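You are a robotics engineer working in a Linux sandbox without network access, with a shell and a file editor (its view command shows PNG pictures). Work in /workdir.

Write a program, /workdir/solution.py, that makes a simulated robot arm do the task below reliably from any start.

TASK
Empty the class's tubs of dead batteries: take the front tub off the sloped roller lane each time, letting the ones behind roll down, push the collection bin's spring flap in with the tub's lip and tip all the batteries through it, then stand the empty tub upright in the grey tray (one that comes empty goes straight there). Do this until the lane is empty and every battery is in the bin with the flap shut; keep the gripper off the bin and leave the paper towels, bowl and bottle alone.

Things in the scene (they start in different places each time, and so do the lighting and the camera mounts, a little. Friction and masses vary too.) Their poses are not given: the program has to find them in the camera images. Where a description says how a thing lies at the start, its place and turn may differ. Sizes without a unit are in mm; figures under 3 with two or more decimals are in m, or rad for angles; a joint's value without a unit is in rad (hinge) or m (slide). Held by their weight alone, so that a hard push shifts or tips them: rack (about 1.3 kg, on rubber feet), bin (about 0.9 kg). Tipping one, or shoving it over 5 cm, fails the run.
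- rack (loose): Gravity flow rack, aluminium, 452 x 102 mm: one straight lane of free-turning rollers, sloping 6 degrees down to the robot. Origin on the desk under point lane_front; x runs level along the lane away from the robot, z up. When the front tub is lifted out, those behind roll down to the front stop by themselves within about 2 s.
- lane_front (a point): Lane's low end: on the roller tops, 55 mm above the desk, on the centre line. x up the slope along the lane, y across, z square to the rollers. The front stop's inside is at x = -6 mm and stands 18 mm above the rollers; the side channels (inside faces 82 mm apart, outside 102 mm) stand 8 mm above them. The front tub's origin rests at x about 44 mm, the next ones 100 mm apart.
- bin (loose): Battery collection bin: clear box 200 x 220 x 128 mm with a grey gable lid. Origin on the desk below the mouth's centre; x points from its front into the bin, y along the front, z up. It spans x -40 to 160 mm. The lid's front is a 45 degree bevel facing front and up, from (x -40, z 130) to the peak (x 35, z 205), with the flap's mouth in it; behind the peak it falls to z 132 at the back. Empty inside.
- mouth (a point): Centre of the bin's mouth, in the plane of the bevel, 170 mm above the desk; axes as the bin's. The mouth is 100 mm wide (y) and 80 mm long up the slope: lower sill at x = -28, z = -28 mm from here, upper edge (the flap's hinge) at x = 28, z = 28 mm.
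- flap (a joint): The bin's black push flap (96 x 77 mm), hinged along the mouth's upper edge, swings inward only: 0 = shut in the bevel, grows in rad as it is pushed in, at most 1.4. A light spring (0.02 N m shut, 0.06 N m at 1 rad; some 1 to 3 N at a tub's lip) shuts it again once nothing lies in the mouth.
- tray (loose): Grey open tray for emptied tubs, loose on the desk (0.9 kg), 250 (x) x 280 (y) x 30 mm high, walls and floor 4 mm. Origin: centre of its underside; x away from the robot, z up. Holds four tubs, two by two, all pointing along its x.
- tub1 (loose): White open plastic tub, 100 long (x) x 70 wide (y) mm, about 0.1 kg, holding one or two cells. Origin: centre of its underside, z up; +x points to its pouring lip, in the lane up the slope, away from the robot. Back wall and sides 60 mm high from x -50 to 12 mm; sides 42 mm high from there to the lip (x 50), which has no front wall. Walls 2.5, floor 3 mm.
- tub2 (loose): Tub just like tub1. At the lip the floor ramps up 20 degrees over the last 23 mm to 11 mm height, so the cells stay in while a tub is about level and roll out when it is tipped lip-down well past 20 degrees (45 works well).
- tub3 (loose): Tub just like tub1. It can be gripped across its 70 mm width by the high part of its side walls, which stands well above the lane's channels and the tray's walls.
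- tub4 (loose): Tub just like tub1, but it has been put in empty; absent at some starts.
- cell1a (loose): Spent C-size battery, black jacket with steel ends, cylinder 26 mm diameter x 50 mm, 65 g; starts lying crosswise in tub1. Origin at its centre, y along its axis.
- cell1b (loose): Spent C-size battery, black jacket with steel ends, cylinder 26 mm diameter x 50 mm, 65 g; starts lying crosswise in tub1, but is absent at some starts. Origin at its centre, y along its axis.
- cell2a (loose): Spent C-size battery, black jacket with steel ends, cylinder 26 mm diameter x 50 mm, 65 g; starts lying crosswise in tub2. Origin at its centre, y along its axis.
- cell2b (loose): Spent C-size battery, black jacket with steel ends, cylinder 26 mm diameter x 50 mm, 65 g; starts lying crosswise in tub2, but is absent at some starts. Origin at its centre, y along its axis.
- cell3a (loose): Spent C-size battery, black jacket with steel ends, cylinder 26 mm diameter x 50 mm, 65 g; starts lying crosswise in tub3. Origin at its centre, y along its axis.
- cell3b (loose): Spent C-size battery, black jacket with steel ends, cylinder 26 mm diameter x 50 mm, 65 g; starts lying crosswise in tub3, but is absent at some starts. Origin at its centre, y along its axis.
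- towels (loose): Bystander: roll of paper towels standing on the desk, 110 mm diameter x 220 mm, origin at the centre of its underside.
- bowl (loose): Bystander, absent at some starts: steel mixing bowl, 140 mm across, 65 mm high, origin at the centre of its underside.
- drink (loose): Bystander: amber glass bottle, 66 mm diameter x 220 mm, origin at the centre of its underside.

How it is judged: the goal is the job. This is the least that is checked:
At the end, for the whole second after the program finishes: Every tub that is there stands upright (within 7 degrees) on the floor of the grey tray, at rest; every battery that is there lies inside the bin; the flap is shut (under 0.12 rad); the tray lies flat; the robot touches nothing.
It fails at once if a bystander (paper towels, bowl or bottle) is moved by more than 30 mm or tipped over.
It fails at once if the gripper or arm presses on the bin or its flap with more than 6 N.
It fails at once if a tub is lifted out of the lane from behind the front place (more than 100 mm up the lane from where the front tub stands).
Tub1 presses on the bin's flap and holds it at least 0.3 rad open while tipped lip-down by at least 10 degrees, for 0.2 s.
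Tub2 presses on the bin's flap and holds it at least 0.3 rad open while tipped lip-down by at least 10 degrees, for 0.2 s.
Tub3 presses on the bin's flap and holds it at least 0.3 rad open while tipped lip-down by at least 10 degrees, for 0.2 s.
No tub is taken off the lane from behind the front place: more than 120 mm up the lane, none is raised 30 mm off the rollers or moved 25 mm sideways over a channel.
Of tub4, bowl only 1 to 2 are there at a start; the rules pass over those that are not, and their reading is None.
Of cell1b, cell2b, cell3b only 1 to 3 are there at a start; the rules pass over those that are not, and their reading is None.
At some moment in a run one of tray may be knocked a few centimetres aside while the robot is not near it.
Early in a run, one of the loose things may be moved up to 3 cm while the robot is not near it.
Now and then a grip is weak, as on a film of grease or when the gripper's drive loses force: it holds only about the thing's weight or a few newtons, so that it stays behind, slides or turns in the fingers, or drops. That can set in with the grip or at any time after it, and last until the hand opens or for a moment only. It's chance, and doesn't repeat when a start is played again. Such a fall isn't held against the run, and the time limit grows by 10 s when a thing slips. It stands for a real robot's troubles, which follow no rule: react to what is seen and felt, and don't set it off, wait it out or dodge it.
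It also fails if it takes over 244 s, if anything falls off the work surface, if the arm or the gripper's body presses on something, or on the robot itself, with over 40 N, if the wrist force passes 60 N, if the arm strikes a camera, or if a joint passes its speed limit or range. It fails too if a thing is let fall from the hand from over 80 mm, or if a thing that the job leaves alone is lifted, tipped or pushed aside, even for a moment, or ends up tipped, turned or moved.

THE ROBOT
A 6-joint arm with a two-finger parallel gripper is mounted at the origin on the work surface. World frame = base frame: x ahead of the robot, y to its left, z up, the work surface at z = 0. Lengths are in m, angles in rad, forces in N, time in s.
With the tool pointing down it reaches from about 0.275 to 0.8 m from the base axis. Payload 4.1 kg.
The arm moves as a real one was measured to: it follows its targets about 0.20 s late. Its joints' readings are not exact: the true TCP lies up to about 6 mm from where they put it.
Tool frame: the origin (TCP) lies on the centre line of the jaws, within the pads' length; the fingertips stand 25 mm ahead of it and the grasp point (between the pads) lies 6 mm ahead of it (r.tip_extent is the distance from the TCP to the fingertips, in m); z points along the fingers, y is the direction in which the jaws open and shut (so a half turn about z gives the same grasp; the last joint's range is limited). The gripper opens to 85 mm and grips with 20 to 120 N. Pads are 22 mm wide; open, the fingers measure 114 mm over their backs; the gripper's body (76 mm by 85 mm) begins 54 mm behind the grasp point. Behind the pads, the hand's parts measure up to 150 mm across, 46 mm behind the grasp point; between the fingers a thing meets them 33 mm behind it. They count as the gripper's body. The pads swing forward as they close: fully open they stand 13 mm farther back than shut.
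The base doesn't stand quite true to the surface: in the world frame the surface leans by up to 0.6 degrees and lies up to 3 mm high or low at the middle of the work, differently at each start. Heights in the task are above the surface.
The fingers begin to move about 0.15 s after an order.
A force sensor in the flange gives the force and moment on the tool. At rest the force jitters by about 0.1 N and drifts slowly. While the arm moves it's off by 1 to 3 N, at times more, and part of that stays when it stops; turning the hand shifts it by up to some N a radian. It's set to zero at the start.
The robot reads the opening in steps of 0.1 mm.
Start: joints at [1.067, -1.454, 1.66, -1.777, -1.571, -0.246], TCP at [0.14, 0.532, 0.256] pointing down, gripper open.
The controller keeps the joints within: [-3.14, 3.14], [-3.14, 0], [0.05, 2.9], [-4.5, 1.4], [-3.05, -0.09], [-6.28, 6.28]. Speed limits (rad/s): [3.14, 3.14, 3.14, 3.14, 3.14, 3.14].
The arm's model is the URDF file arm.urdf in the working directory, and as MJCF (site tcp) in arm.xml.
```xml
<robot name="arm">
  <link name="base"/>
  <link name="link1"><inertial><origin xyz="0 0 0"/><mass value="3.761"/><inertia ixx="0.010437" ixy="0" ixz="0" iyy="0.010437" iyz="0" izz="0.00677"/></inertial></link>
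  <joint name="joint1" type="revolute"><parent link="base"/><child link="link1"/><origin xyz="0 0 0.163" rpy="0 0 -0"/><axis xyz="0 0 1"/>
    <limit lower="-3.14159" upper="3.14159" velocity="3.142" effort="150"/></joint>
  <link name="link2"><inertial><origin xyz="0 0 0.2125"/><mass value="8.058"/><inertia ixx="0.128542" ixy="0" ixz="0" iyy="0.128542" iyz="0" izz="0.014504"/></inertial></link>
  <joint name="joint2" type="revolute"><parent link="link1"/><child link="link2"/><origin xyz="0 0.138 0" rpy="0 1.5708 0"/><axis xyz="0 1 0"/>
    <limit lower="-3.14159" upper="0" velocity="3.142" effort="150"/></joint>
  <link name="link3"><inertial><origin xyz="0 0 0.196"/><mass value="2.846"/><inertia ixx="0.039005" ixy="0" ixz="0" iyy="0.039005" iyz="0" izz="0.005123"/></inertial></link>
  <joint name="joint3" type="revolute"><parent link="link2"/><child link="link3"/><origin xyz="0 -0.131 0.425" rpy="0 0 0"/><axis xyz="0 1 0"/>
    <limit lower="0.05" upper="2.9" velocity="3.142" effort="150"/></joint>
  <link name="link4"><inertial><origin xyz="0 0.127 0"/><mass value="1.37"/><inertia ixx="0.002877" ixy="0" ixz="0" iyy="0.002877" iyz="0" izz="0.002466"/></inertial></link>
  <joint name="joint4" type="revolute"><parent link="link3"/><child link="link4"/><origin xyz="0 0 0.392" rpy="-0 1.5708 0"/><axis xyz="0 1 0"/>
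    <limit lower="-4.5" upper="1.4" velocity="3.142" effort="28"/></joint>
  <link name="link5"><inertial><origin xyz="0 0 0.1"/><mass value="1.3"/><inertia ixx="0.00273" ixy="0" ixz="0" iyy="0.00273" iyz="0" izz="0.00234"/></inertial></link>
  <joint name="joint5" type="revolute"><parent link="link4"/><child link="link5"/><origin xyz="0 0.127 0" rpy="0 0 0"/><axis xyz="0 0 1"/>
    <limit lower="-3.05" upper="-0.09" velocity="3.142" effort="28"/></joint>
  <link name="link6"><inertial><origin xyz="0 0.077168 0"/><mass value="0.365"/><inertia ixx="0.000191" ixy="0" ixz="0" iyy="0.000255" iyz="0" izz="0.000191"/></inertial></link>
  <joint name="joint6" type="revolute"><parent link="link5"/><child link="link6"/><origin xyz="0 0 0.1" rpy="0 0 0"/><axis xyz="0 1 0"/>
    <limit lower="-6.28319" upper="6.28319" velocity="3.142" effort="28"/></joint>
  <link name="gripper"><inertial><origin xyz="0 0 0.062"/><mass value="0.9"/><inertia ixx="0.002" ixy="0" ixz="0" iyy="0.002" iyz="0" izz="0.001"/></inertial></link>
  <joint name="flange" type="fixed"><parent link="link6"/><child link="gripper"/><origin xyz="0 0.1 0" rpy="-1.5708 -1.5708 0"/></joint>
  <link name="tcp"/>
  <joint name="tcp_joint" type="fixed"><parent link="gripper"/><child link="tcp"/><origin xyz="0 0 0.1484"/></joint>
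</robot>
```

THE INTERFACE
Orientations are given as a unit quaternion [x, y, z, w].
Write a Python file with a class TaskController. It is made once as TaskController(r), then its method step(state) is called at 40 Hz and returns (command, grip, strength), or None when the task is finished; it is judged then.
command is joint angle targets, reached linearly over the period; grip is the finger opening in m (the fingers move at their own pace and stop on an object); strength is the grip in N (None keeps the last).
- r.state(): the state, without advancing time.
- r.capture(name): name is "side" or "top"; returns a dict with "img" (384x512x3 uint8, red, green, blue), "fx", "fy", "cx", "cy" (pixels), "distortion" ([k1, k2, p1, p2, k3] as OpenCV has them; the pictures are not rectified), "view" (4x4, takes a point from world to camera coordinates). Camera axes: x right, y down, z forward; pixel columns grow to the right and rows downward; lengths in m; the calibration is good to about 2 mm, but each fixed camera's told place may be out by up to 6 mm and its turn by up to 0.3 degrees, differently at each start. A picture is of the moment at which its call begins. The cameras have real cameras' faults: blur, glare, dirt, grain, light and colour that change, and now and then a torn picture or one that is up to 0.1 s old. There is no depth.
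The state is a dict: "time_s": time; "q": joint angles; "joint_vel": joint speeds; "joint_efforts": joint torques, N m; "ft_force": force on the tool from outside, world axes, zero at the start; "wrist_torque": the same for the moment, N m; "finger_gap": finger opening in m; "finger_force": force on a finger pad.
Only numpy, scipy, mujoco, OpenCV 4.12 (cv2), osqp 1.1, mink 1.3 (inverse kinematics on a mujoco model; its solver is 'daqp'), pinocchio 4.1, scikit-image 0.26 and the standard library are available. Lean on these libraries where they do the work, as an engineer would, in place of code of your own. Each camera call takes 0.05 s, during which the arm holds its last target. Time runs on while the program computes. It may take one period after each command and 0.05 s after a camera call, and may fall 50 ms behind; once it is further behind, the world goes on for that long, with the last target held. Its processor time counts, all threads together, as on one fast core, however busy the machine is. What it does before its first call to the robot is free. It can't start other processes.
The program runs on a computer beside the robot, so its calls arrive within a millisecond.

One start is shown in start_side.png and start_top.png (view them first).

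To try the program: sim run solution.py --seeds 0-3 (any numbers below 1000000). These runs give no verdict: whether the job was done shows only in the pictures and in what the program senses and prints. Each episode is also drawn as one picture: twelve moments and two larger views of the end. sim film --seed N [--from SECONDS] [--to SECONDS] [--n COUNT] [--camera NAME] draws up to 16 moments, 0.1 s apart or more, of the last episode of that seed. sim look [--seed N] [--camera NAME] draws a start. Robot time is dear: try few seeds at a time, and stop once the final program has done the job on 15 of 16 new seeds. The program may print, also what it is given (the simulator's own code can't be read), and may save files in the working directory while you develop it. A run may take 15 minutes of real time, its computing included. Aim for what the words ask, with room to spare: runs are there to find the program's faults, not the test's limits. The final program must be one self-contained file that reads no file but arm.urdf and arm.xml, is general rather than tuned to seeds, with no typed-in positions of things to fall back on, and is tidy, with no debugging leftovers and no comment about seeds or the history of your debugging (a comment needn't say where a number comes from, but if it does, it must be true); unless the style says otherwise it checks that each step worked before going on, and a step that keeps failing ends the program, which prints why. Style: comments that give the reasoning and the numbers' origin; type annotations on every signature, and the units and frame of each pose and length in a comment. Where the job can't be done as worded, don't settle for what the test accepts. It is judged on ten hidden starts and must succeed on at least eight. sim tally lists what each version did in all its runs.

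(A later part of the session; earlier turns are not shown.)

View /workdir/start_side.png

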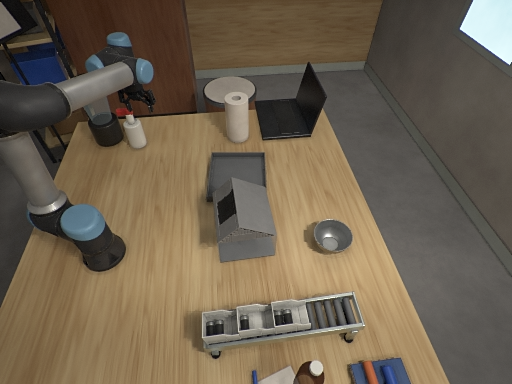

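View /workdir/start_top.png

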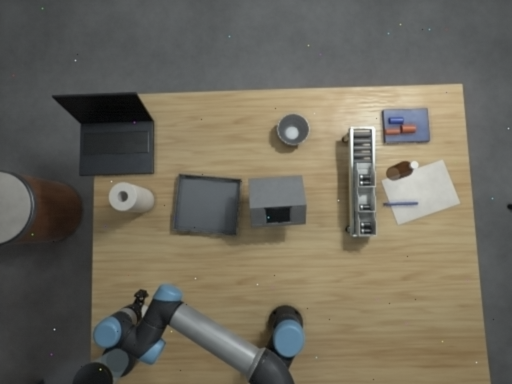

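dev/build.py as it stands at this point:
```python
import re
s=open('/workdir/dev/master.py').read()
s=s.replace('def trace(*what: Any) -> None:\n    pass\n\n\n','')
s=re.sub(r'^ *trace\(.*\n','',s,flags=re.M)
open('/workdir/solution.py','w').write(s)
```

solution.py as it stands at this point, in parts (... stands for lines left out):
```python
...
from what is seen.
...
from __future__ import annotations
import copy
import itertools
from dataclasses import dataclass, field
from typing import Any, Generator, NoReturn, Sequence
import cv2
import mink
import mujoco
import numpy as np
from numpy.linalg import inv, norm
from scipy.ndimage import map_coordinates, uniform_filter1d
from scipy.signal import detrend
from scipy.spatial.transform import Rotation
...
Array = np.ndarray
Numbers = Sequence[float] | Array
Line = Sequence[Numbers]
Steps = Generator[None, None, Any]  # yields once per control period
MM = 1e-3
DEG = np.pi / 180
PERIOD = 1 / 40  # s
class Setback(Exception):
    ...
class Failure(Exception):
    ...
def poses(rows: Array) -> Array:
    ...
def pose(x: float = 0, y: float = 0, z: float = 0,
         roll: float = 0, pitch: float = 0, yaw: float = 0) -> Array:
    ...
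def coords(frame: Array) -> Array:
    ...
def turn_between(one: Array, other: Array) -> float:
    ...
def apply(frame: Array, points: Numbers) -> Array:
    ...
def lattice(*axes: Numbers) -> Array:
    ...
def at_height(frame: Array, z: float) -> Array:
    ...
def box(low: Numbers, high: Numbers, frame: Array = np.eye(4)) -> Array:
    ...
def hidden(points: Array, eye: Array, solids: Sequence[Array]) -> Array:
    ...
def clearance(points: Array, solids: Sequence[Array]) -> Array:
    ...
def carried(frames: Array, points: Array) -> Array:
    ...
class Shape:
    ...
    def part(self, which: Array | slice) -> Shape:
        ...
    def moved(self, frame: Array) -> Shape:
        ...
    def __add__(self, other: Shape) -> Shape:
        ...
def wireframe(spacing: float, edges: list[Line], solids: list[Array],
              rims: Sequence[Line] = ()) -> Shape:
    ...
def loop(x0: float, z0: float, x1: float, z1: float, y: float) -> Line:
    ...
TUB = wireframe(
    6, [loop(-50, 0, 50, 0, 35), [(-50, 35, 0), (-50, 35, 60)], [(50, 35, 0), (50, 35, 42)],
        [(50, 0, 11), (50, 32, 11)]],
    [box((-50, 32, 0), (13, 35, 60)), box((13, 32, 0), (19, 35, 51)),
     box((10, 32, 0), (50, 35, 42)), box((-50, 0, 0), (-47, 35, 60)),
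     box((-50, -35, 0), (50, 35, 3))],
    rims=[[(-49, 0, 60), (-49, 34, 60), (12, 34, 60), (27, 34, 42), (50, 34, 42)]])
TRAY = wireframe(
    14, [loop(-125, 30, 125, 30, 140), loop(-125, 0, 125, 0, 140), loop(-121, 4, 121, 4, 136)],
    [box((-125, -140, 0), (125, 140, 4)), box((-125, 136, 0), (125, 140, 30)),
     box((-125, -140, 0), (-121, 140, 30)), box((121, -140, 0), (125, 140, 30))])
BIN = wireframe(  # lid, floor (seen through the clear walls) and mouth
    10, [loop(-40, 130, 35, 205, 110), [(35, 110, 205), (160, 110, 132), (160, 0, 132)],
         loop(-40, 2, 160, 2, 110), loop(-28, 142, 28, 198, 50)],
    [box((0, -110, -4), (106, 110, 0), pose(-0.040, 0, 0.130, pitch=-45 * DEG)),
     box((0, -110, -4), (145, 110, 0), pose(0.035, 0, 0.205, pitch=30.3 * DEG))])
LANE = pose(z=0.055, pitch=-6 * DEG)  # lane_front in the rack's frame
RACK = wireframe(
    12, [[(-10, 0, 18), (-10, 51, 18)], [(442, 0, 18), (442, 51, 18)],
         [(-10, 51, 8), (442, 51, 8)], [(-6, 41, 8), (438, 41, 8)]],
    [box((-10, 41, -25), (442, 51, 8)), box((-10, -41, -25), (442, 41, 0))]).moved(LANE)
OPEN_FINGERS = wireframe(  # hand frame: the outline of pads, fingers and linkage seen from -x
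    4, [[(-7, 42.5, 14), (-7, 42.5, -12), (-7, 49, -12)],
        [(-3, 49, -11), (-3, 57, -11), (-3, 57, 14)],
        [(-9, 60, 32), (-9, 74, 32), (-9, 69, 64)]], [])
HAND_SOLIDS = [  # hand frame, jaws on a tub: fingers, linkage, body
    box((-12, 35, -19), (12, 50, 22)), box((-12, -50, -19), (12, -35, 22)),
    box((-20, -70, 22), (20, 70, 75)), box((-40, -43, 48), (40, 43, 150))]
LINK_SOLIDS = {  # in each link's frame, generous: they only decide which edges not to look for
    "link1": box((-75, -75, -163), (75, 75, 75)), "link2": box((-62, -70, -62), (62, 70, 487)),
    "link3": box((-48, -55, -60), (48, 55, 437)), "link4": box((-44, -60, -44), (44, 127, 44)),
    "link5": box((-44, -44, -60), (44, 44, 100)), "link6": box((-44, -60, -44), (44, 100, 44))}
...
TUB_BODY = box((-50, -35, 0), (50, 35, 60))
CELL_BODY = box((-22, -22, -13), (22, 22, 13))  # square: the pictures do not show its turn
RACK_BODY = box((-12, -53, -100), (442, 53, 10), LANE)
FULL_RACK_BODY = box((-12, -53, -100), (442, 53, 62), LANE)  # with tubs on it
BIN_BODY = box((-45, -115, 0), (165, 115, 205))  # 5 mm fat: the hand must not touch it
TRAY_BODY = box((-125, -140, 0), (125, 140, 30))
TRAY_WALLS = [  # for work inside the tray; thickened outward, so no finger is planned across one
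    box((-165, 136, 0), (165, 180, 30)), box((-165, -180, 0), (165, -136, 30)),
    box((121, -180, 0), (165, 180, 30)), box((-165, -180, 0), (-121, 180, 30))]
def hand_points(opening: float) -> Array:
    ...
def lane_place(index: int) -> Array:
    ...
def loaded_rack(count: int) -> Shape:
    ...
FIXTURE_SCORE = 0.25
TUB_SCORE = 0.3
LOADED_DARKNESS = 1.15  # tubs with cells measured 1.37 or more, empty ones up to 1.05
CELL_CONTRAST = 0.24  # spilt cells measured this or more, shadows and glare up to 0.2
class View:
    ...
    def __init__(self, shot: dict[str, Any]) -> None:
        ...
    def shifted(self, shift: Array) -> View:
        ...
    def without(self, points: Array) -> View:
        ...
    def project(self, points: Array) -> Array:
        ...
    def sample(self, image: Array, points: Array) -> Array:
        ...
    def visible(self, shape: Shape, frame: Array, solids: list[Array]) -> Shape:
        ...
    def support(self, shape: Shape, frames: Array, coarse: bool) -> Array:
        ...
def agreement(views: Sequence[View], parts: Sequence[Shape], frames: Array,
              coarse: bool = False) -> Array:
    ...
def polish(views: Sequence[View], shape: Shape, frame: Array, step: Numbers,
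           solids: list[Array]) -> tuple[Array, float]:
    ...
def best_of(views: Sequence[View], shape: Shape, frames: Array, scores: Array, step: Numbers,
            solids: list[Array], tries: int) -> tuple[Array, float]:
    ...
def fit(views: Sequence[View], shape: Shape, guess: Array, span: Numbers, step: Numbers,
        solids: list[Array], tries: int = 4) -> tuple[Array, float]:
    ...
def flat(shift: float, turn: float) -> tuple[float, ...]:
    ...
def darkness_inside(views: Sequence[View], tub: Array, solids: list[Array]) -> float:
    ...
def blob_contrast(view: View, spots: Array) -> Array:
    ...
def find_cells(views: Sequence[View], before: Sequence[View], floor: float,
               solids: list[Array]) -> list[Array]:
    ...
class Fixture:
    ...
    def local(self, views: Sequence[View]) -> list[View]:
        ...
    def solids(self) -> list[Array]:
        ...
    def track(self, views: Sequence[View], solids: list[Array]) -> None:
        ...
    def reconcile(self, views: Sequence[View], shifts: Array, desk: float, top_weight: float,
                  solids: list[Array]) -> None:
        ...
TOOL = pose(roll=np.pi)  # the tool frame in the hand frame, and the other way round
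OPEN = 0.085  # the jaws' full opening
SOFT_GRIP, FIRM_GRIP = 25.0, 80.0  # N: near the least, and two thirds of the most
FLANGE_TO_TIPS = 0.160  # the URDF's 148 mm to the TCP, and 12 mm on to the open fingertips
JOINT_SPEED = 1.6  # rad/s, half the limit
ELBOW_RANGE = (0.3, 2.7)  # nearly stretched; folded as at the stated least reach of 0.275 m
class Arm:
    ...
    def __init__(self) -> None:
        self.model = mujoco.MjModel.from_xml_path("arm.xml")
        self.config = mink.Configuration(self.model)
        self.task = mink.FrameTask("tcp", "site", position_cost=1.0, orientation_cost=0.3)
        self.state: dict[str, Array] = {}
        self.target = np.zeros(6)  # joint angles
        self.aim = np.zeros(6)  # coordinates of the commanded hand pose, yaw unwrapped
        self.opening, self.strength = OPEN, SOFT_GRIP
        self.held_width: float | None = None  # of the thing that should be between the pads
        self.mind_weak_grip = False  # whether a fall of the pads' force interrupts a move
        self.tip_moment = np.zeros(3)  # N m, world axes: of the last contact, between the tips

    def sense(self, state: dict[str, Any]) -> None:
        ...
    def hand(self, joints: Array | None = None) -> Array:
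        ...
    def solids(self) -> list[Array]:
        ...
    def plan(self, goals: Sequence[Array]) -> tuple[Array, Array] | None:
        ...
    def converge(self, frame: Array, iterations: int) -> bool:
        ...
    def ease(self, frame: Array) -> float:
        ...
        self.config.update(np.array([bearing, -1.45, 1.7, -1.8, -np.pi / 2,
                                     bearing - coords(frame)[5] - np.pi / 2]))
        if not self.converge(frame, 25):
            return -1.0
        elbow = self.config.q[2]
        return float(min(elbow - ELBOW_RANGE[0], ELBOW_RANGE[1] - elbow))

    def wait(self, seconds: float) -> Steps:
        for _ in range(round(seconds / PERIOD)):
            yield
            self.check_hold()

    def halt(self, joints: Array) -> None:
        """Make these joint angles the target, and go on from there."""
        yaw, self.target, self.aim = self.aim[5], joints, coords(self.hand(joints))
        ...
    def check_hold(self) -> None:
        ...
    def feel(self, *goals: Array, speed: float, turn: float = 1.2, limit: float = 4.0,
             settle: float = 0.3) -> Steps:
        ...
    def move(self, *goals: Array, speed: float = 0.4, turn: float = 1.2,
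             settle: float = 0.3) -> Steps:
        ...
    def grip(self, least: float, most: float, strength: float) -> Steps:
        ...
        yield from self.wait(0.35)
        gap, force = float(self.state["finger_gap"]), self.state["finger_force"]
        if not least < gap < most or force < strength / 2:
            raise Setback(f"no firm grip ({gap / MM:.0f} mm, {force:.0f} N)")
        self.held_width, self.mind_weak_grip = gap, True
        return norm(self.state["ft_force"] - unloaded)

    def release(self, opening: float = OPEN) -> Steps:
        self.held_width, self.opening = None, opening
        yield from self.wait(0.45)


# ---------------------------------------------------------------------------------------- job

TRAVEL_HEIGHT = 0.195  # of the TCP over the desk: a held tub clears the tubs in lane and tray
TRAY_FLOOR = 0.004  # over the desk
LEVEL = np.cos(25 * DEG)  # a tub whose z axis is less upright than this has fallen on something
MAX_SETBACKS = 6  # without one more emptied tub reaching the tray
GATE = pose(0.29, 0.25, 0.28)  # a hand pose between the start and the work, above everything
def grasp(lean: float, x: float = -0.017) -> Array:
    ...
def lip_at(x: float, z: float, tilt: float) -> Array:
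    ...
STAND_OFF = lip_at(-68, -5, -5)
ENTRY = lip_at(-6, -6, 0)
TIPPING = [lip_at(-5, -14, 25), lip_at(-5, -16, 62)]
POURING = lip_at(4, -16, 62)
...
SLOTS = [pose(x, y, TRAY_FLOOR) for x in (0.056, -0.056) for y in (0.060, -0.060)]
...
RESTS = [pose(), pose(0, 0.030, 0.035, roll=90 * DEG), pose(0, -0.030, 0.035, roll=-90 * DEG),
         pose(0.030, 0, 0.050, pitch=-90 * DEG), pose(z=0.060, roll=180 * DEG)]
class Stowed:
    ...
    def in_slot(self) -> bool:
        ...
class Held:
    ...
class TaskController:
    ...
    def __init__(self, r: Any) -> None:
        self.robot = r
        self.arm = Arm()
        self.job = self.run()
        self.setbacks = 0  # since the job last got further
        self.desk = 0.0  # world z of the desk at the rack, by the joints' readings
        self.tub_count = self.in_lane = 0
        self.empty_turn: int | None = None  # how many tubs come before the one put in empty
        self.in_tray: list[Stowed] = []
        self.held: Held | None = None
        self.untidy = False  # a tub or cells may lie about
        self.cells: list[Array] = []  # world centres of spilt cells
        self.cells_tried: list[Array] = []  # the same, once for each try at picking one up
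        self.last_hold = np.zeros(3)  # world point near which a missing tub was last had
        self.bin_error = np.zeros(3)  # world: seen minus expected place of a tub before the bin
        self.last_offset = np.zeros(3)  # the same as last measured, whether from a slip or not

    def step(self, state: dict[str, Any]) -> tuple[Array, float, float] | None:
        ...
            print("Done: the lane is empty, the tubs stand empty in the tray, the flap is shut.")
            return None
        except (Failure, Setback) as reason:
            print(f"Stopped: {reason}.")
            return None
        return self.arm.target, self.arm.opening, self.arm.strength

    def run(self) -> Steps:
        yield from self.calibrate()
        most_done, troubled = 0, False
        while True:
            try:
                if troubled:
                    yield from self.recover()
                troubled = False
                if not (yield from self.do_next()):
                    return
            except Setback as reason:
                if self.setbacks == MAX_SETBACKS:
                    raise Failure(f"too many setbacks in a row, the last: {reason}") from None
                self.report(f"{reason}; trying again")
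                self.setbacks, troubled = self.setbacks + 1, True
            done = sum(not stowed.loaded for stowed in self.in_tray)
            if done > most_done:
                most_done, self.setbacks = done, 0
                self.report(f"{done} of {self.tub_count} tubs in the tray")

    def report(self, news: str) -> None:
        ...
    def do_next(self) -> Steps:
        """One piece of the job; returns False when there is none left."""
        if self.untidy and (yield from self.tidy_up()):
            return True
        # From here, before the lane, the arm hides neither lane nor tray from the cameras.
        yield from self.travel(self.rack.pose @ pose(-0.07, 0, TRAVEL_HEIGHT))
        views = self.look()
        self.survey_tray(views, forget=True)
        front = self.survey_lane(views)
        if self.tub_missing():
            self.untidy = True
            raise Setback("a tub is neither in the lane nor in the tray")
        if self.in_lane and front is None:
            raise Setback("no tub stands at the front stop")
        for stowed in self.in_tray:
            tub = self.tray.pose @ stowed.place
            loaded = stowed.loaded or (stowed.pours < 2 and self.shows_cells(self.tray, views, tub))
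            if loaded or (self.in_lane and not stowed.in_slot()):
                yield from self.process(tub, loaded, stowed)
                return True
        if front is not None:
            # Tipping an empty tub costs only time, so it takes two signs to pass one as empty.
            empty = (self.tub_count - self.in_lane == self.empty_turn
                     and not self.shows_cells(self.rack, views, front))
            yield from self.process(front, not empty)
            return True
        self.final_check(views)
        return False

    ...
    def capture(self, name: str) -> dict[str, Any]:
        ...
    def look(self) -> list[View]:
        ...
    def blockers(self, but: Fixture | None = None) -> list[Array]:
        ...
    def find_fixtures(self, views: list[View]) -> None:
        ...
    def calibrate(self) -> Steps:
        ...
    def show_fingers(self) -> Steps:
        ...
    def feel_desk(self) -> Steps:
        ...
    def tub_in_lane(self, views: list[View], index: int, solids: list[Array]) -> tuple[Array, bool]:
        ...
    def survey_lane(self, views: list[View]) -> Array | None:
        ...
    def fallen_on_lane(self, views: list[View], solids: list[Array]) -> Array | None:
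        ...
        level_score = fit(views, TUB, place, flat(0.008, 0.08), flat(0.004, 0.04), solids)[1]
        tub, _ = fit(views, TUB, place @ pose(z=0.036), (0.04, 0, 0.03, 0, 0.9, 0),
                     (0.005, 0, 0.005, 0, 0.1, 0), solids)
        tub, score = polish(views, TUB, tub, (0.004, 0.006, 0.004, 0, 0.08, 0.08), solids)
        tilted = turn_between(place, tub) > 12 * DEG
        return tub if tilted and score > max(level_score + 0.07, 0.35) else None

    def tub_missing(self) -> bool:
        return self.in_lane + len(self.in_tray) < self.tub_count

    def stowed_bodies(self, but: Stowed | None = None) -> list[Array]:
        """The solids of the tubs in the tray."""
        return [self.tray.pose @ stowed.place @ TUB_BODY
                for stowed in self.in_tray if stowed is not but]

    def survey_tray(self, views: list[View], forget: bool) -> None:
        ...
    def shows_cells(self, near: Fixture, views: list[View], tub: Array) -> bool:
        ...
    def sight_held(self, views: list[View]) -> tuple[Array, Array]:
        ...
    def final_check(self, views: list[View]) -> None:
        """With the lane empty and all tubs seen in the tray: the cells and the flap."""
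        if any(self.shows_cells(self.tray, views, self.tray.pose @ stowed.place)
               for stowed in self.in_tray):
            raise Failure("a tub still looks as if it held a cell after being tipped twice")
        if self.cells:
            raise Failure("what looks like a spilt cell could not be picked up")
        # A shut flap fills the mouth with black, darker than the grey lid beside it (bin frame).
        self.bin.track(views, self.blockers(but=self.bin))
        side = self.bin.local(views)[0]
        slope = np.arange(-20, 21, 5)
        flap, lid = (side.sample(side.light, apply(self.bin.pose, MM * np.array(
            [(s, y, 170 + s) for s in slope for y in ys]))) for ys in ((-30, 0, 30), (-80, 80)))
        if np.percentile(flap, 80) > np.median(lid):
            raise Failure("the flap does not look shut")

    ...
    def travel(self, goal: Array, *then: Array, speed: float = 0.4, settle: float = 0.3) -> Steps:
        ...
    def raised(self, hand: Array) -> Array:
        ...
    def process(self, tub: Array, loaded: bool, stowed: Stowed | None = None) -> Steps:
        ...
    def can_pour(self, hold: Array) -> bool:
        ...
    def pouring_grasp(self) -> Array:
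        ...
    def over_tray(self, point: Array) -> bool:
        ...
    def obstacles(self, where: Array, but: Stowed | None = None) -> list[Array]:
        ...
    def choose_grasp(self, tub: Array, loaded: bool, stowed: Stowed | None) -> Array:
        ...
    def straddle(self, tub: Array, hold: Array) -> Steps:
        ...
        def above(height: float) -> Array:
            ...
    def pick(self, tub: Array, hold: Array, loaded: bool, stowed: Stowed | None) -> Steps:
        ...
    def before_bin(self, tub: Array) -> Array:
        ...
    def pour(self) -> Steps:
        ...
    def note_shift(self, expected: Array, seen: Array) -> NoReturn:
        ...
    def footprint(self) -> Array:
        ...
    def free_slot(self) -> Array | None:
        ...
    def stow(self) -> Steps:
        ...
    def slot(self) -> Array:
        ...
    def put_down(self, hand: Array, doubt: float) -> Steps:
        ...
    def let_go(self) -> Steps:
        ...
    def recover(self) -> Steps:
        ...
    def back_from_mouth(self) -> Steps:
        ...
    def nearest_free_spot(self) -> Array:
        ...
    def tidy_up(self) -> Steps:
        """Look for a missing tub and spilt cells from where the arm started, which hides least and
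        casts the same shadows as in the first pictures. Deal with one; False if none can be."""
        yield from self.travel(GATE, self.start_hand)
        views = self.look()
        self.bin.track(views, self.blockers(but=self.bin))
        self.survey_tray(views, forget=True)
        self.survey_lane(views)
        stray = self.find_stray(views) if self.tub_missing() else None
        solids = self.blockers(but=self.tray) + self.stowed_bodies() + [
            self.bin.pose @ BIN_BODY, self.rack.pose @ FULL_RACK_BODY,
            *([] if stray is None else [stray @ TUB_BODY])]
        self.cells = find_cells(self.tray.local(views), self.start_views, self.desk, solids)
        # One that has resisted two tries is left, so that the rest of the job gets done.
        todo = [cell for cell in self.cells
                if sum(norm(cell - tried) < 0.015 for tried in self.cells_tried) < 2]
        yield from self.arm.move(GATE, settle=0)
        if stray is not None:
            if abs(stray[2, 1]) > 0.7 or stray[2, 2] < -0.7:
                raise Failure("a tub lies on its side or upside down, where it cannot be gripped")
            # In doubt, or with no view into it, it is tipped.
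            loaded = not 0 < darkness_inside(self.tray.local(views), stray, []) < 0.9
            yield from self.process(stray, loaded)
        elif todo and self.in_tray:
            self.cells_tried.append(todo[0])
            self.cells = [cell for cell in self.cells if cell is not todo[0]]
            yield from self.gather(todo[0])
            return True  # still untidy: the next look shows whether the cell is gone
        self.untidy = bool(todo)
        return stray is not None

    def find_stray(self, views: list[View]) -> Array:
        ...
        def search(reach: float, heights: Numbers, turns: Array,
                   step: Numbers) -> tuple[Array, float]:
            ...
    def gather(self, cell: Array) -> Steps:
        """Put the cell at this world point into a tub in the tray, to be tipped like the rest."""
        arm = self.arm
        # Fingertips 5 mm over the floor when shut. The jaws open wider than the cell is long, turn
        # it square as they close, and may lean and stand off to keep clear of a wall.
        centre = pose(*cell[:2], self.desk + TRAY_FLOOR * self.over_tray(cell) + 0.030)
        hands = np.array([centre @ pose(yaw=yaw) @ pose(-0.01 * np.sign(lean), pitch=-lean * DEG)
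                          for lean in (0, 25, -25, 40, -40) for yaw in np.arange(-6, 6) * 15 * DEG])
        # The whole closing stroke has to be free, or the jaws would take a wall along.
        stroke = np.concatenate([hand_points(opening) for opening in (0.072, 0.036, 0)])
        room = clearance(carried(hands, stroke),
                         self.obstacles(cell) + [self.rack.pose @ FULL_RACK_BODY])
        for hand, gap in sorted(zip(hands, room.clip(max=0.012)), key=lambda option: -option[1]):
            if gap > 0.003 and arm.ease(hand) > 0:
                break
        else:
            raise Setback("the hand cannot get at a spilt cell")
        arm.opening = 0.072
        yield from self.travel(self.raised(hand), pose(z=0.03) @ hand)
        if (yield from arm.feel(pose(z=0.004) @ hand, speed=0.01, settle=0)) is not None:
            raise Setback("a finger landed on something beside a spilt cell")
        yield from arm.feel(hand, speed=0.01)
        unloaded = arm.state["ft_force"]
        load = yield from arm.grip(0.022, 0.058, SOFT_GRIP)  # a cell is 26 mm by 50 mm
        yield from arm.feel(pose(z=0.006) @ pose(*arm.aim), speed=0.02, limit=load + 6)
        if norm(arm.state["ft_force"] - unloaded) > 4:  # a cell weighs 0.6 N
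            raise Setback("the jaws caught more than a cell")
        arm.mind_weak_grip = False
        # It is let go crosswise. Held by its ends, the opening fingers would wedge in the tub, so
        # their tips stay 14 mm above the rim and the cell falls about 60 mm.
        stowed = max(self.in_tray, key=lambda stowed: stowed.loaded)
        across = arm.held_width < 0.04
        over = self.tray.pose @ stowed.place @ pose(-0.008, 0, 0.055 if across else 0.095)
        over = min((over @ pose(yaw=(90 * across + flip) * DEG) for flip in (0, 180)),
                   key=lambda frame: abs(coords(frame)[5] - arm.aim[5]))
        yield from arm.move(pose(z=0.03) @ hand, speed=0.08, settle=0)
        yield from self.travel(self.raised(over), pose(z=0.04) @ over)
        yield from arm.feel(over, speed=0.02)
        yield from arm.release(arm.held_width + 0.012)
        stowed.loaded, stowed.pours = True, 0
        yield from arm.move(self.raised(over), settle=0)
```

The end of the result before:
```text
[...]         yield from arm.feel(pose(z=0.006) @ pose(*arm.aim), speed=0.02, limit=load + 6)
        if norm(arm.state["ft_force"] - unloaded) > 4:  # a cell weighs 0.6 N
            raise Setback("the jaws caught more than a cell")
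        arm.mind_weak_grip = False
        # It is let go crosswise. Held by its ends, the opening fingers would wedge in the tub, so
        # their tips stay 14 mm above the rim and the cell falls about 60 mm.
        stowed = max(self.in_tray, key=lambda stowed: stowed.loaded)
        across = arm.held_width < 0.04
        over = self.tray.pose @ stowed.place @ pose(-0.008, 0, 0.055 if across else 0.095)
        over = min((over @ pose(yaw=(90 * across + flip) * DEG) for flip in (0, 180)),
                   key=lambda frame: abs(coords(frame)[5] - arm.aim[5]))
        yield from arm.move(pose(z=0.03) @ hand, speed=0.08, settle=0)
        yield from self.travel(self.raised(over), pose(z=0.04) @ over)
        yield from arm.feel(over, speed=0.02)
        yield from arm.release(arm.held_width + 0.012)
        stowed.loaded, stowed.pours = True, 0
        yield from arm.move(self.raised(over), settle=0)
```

```bash
cd /workdir && cat > dev/ed5.py <<'E'
p='/workdir/dev/master.py'; s=open(p).read()
def R(a,b):
    global s
    assert s.count(a)==1,(s.count(a),a)
    s=s.replace(a,b)
R('''        self.last_hold = np.zeros(3)''','''        self.cells_out = 0  # seen spilt and not gathered, even if they have rolled out of sight
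        self.last_hold = np.zeros(3)''')
R('''        if self.cells:
            raise Failure("what looks like a spilt cell could not be picked up")''','''        if self.cells_out:
            raise Failure("what looked like a spilt cell could not be picked up")''')
R('''        # One that has resisted two tries''','''        self.cells_out = max(self.cells_out, len(self.cells))
        # One that has resisted two tries''')
R('''        stowed.loaded, stowed.pours = True, 0
''','''        stowed.loaded, stowed.pours = True, 0
        self.cells_out -= 1
''')
R('''        # From here, before the lane, the arm hides neither lane nor tray from the cameras.''','''        # From here, before the lane, the arm hides little of lane and tray from the cameras.''')
R('''    def tub_missing(self) -> bool:
''','''    def tub_missing(self) -> bool:
        """Whether fewer tubs are accounted for than there were."""
''')
R('''    def release(self, opening: float = OPEN) -> Steps:
''','''    def release(self, opening: float = OPEN) -> Steps:
        """Open the jaws this far, and give them time to do so."""
''')
R('''    def wait(self, seconds: float) -> Steps:
''','''    def wait(self, seconds: float) -> Steps:
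        """Stand still, minding the load."""
''')
R('''    def run(self) -> Steps:
''','''    def run(self) -> Steps:
        """The whole job. It ends in a `Failure` when setbacks keep it from getting further."""
''')
R('''        self.tip_moment = np.zeros(3)  # N m, world axes: of the last contact, between the tips''','''        self.tip_moment = np.zeros(3)  # of the last contact about the tips' middle; N m, world''')
open(p,'w').write(s)
E
python dev/ed5.py; python dev/build.py; awk 'length>100{print FILENAME": "FNR}' solution.py; python - <<'E'
import ast
s=open('/workdir/solution.py').read(); t=ast.parse(s)
names={n.id for n in ast.walk(t) if isinstance(n,ast.Name)and isinstance(n.ctx,ast.Load)}|{n.attr for n in ast.walk(t) if isinstance(n,ast.Attribute)}
for n in ast.walk(t):
    if isinstance(n,(ast.Import,ast.ImportFrom)):
        for a in n.names:
            if (a.asname or a.name) not in names: print('unused import',a.name)
    if isinstance(n,ast.FunctionDef):
        if n.returns is None or any(a.annotation is None and a.arg!='self' for a in n.args.args+n.args.kwonlyargs): print('annot',n.name)
        if n.name not in names: print('unused',n.name)
for n in t.body:
    if isinstance(n,ast.Assign):
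        for x in ast.walk(n.targets[0]):
            if isinstance(x,ast.Name) and x.id not in names: print('unused',x.id)
E
time sim run solution.py --seeds 100-103
```

```text
unused import annotations
unused __add__
unused __init__
unused __init__
unused __init__
seed 100: ran (94.97 s, 3.87 s of it while the program computed)
  peaks (forces smoothed over 0.04 s; joint_speed as a share of its limit): {'wrist_N': 23.35, 'joint_speed': 0.5}
  printed:
    37 s: 1 of 3 tubs in the tray.
    63 s: 2 of 3 tubs in the tray.
    90 s: 3 of 3 tubs in the tray.
    Done: the lane is empty, the tubs stand empty in the tray, the flap is shut.
seed 101: ran (119.59 s, 4.77 s of it while the program computed)
  peaks (forces smoothed over 0.04 s; joint_speed as a share of its limit): {'wrist_N': 27.03, 'joint_speed': 0.5}
  printed:
    38 s: 1 of 4 tubs in the tray.
    65 s: 2 of 4 tubs in the tray.
    92 s: 3 of 4 tubs in the tray.
    99 s: no firm grip (70 mm, 4 N); trying again.
    116 s: 4 of 4 tubs in the tray.
    Done: the lane is empty, the tubs stand empty in the tray, the flap is shut.
seed 102: ran (109.84 s, 3.42 s of it while the program computed)
  peaks (forces smoothed over 0.04 s; joint_speed as a share of its limit): {'wrist_N': 23.93, 'joint_speed': 0.5}
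  printed:
    37 s: 1 of 4 tubs in the tray.
    64 s: 2 of 4 tubs in the tray.
    90 s: 3 of 4 tubs in the tray.
    106 s: 4 of 4 tubs in the tray.
    Done: the lane is empty, the tubs stand empty in the tray, the flap is shut.
seed 103: ran (114.42 s, 3.57 s of it while the program computed)
  peaks (forces smoothed over 0.04 s; joint_speed as a share of its limit): {'wrist_N': 17.72, 'joint_speed': 0.5}
  printed:
    36 s: 1 of 4 tubs in the tray.
    64 s: 2 of 4 tubs in the tray.
    91 s: 3 of 4 tubs in the tray.
    110 s: 4 of 4 tubs in the tray.
    Done: the lane is empty, the tubs stand empty in the tray, the flap is shut.
seed 100 drawn, picture: /workdir/pics/film_59_100.png
seed 101 drawn, picture: /workdir/pics/film_59_101.png
seed 102 drawn, picture: /workdir/pics/film_59_102.png
seed 103 drawn, picture: /workdir/pics/film_59_103.png
4 run

real	6m33.688s
user	0m0.034s
sys	0m0.018s
```

View /workdir/pics/film_59_100.png

```bash
cd /workdir && cat > dev/ends.py <<'E'
import sys,cv2,numpy as np
ims=[]
for f in sys.argv[1:]:
    im=cv2.imread(f)[675:]
    a=cv2.resize(im[110:340,90:470],None,fx=2.3,fy=2.3,interpolation=cv2.INTER_CUBIC); b=cv2.resize(im[130:360,700:1080],None,fx=2.3,fy=2.3,interpolation=cv2.INTER_CUBIC)
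    cv2.putText(a,f[-7:-4],(5,25),0,.8,(0,0,255),2); ims.append(np.hstack([a,b]))
cv2.imwrite('/workdir/pics/ends.png',np.vstack(ims))
E
python dev/ends.py pics/film_59_10[0-3].png; sim tally | tail -3
```

View /workdir/pics/ends.png

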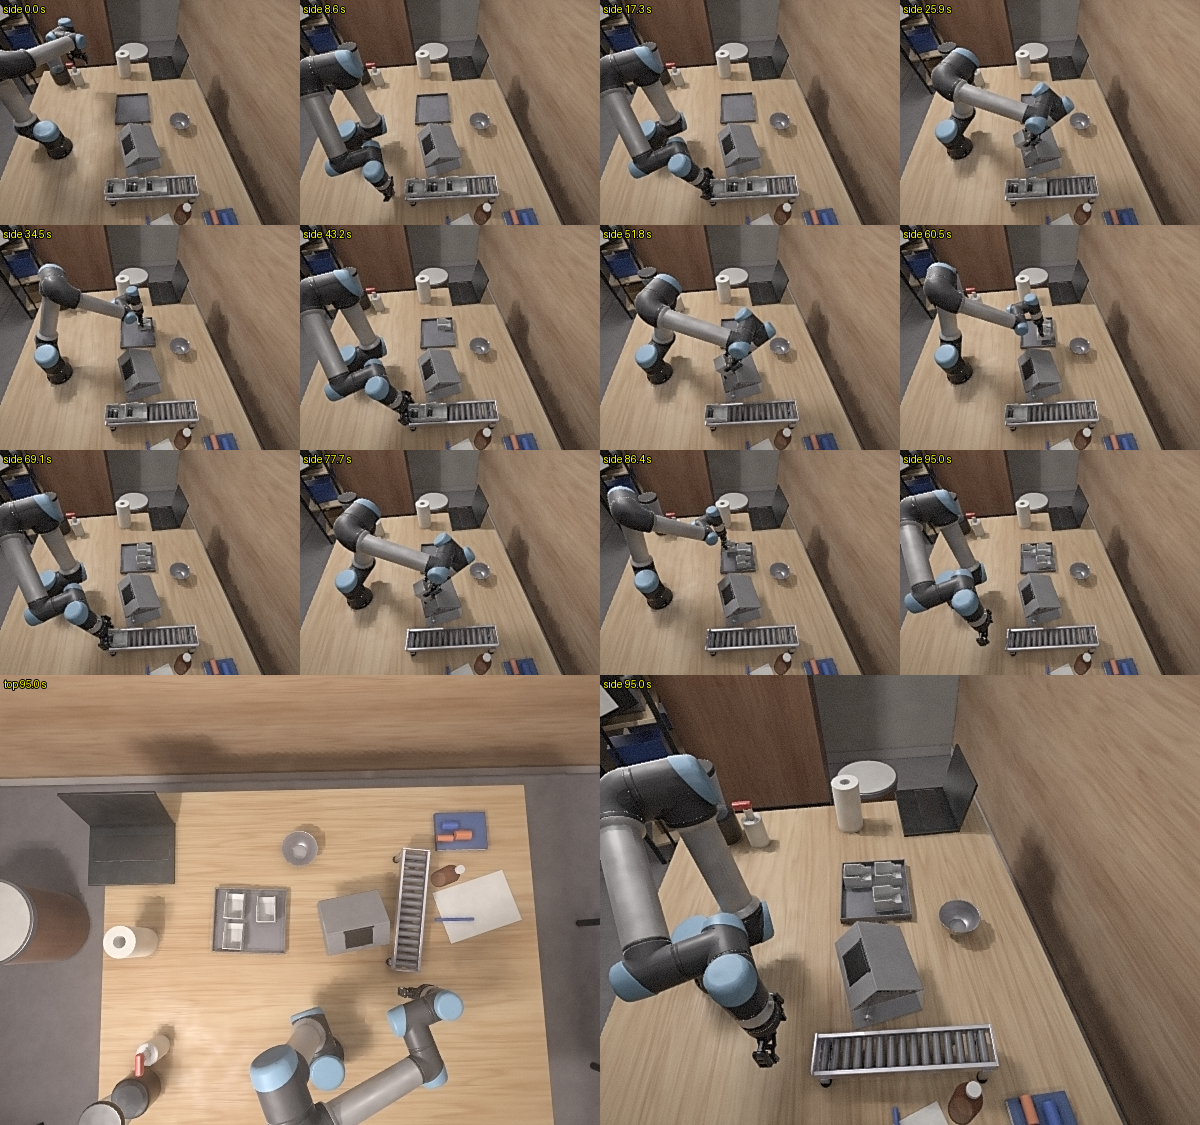

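```text
version 12, dev/try.py: 3 runs, on seeds 13-15; peak wrist force 36 N, highest fall 138 mm, largest shift of a thing to be left alone 0 mm
version 13, dev/try.py: 1 runs, on seeds 15; peak wrist force 22 N, highest fall 94 mm, largest shift of a thing to be left alone 0 mm
version 14, solution.py as it stands: 4 runs, on seeds 100-103; peak wrist force 27 N, highest fall 107 mm, largest shift of a thing to be left alone 14 mm
```

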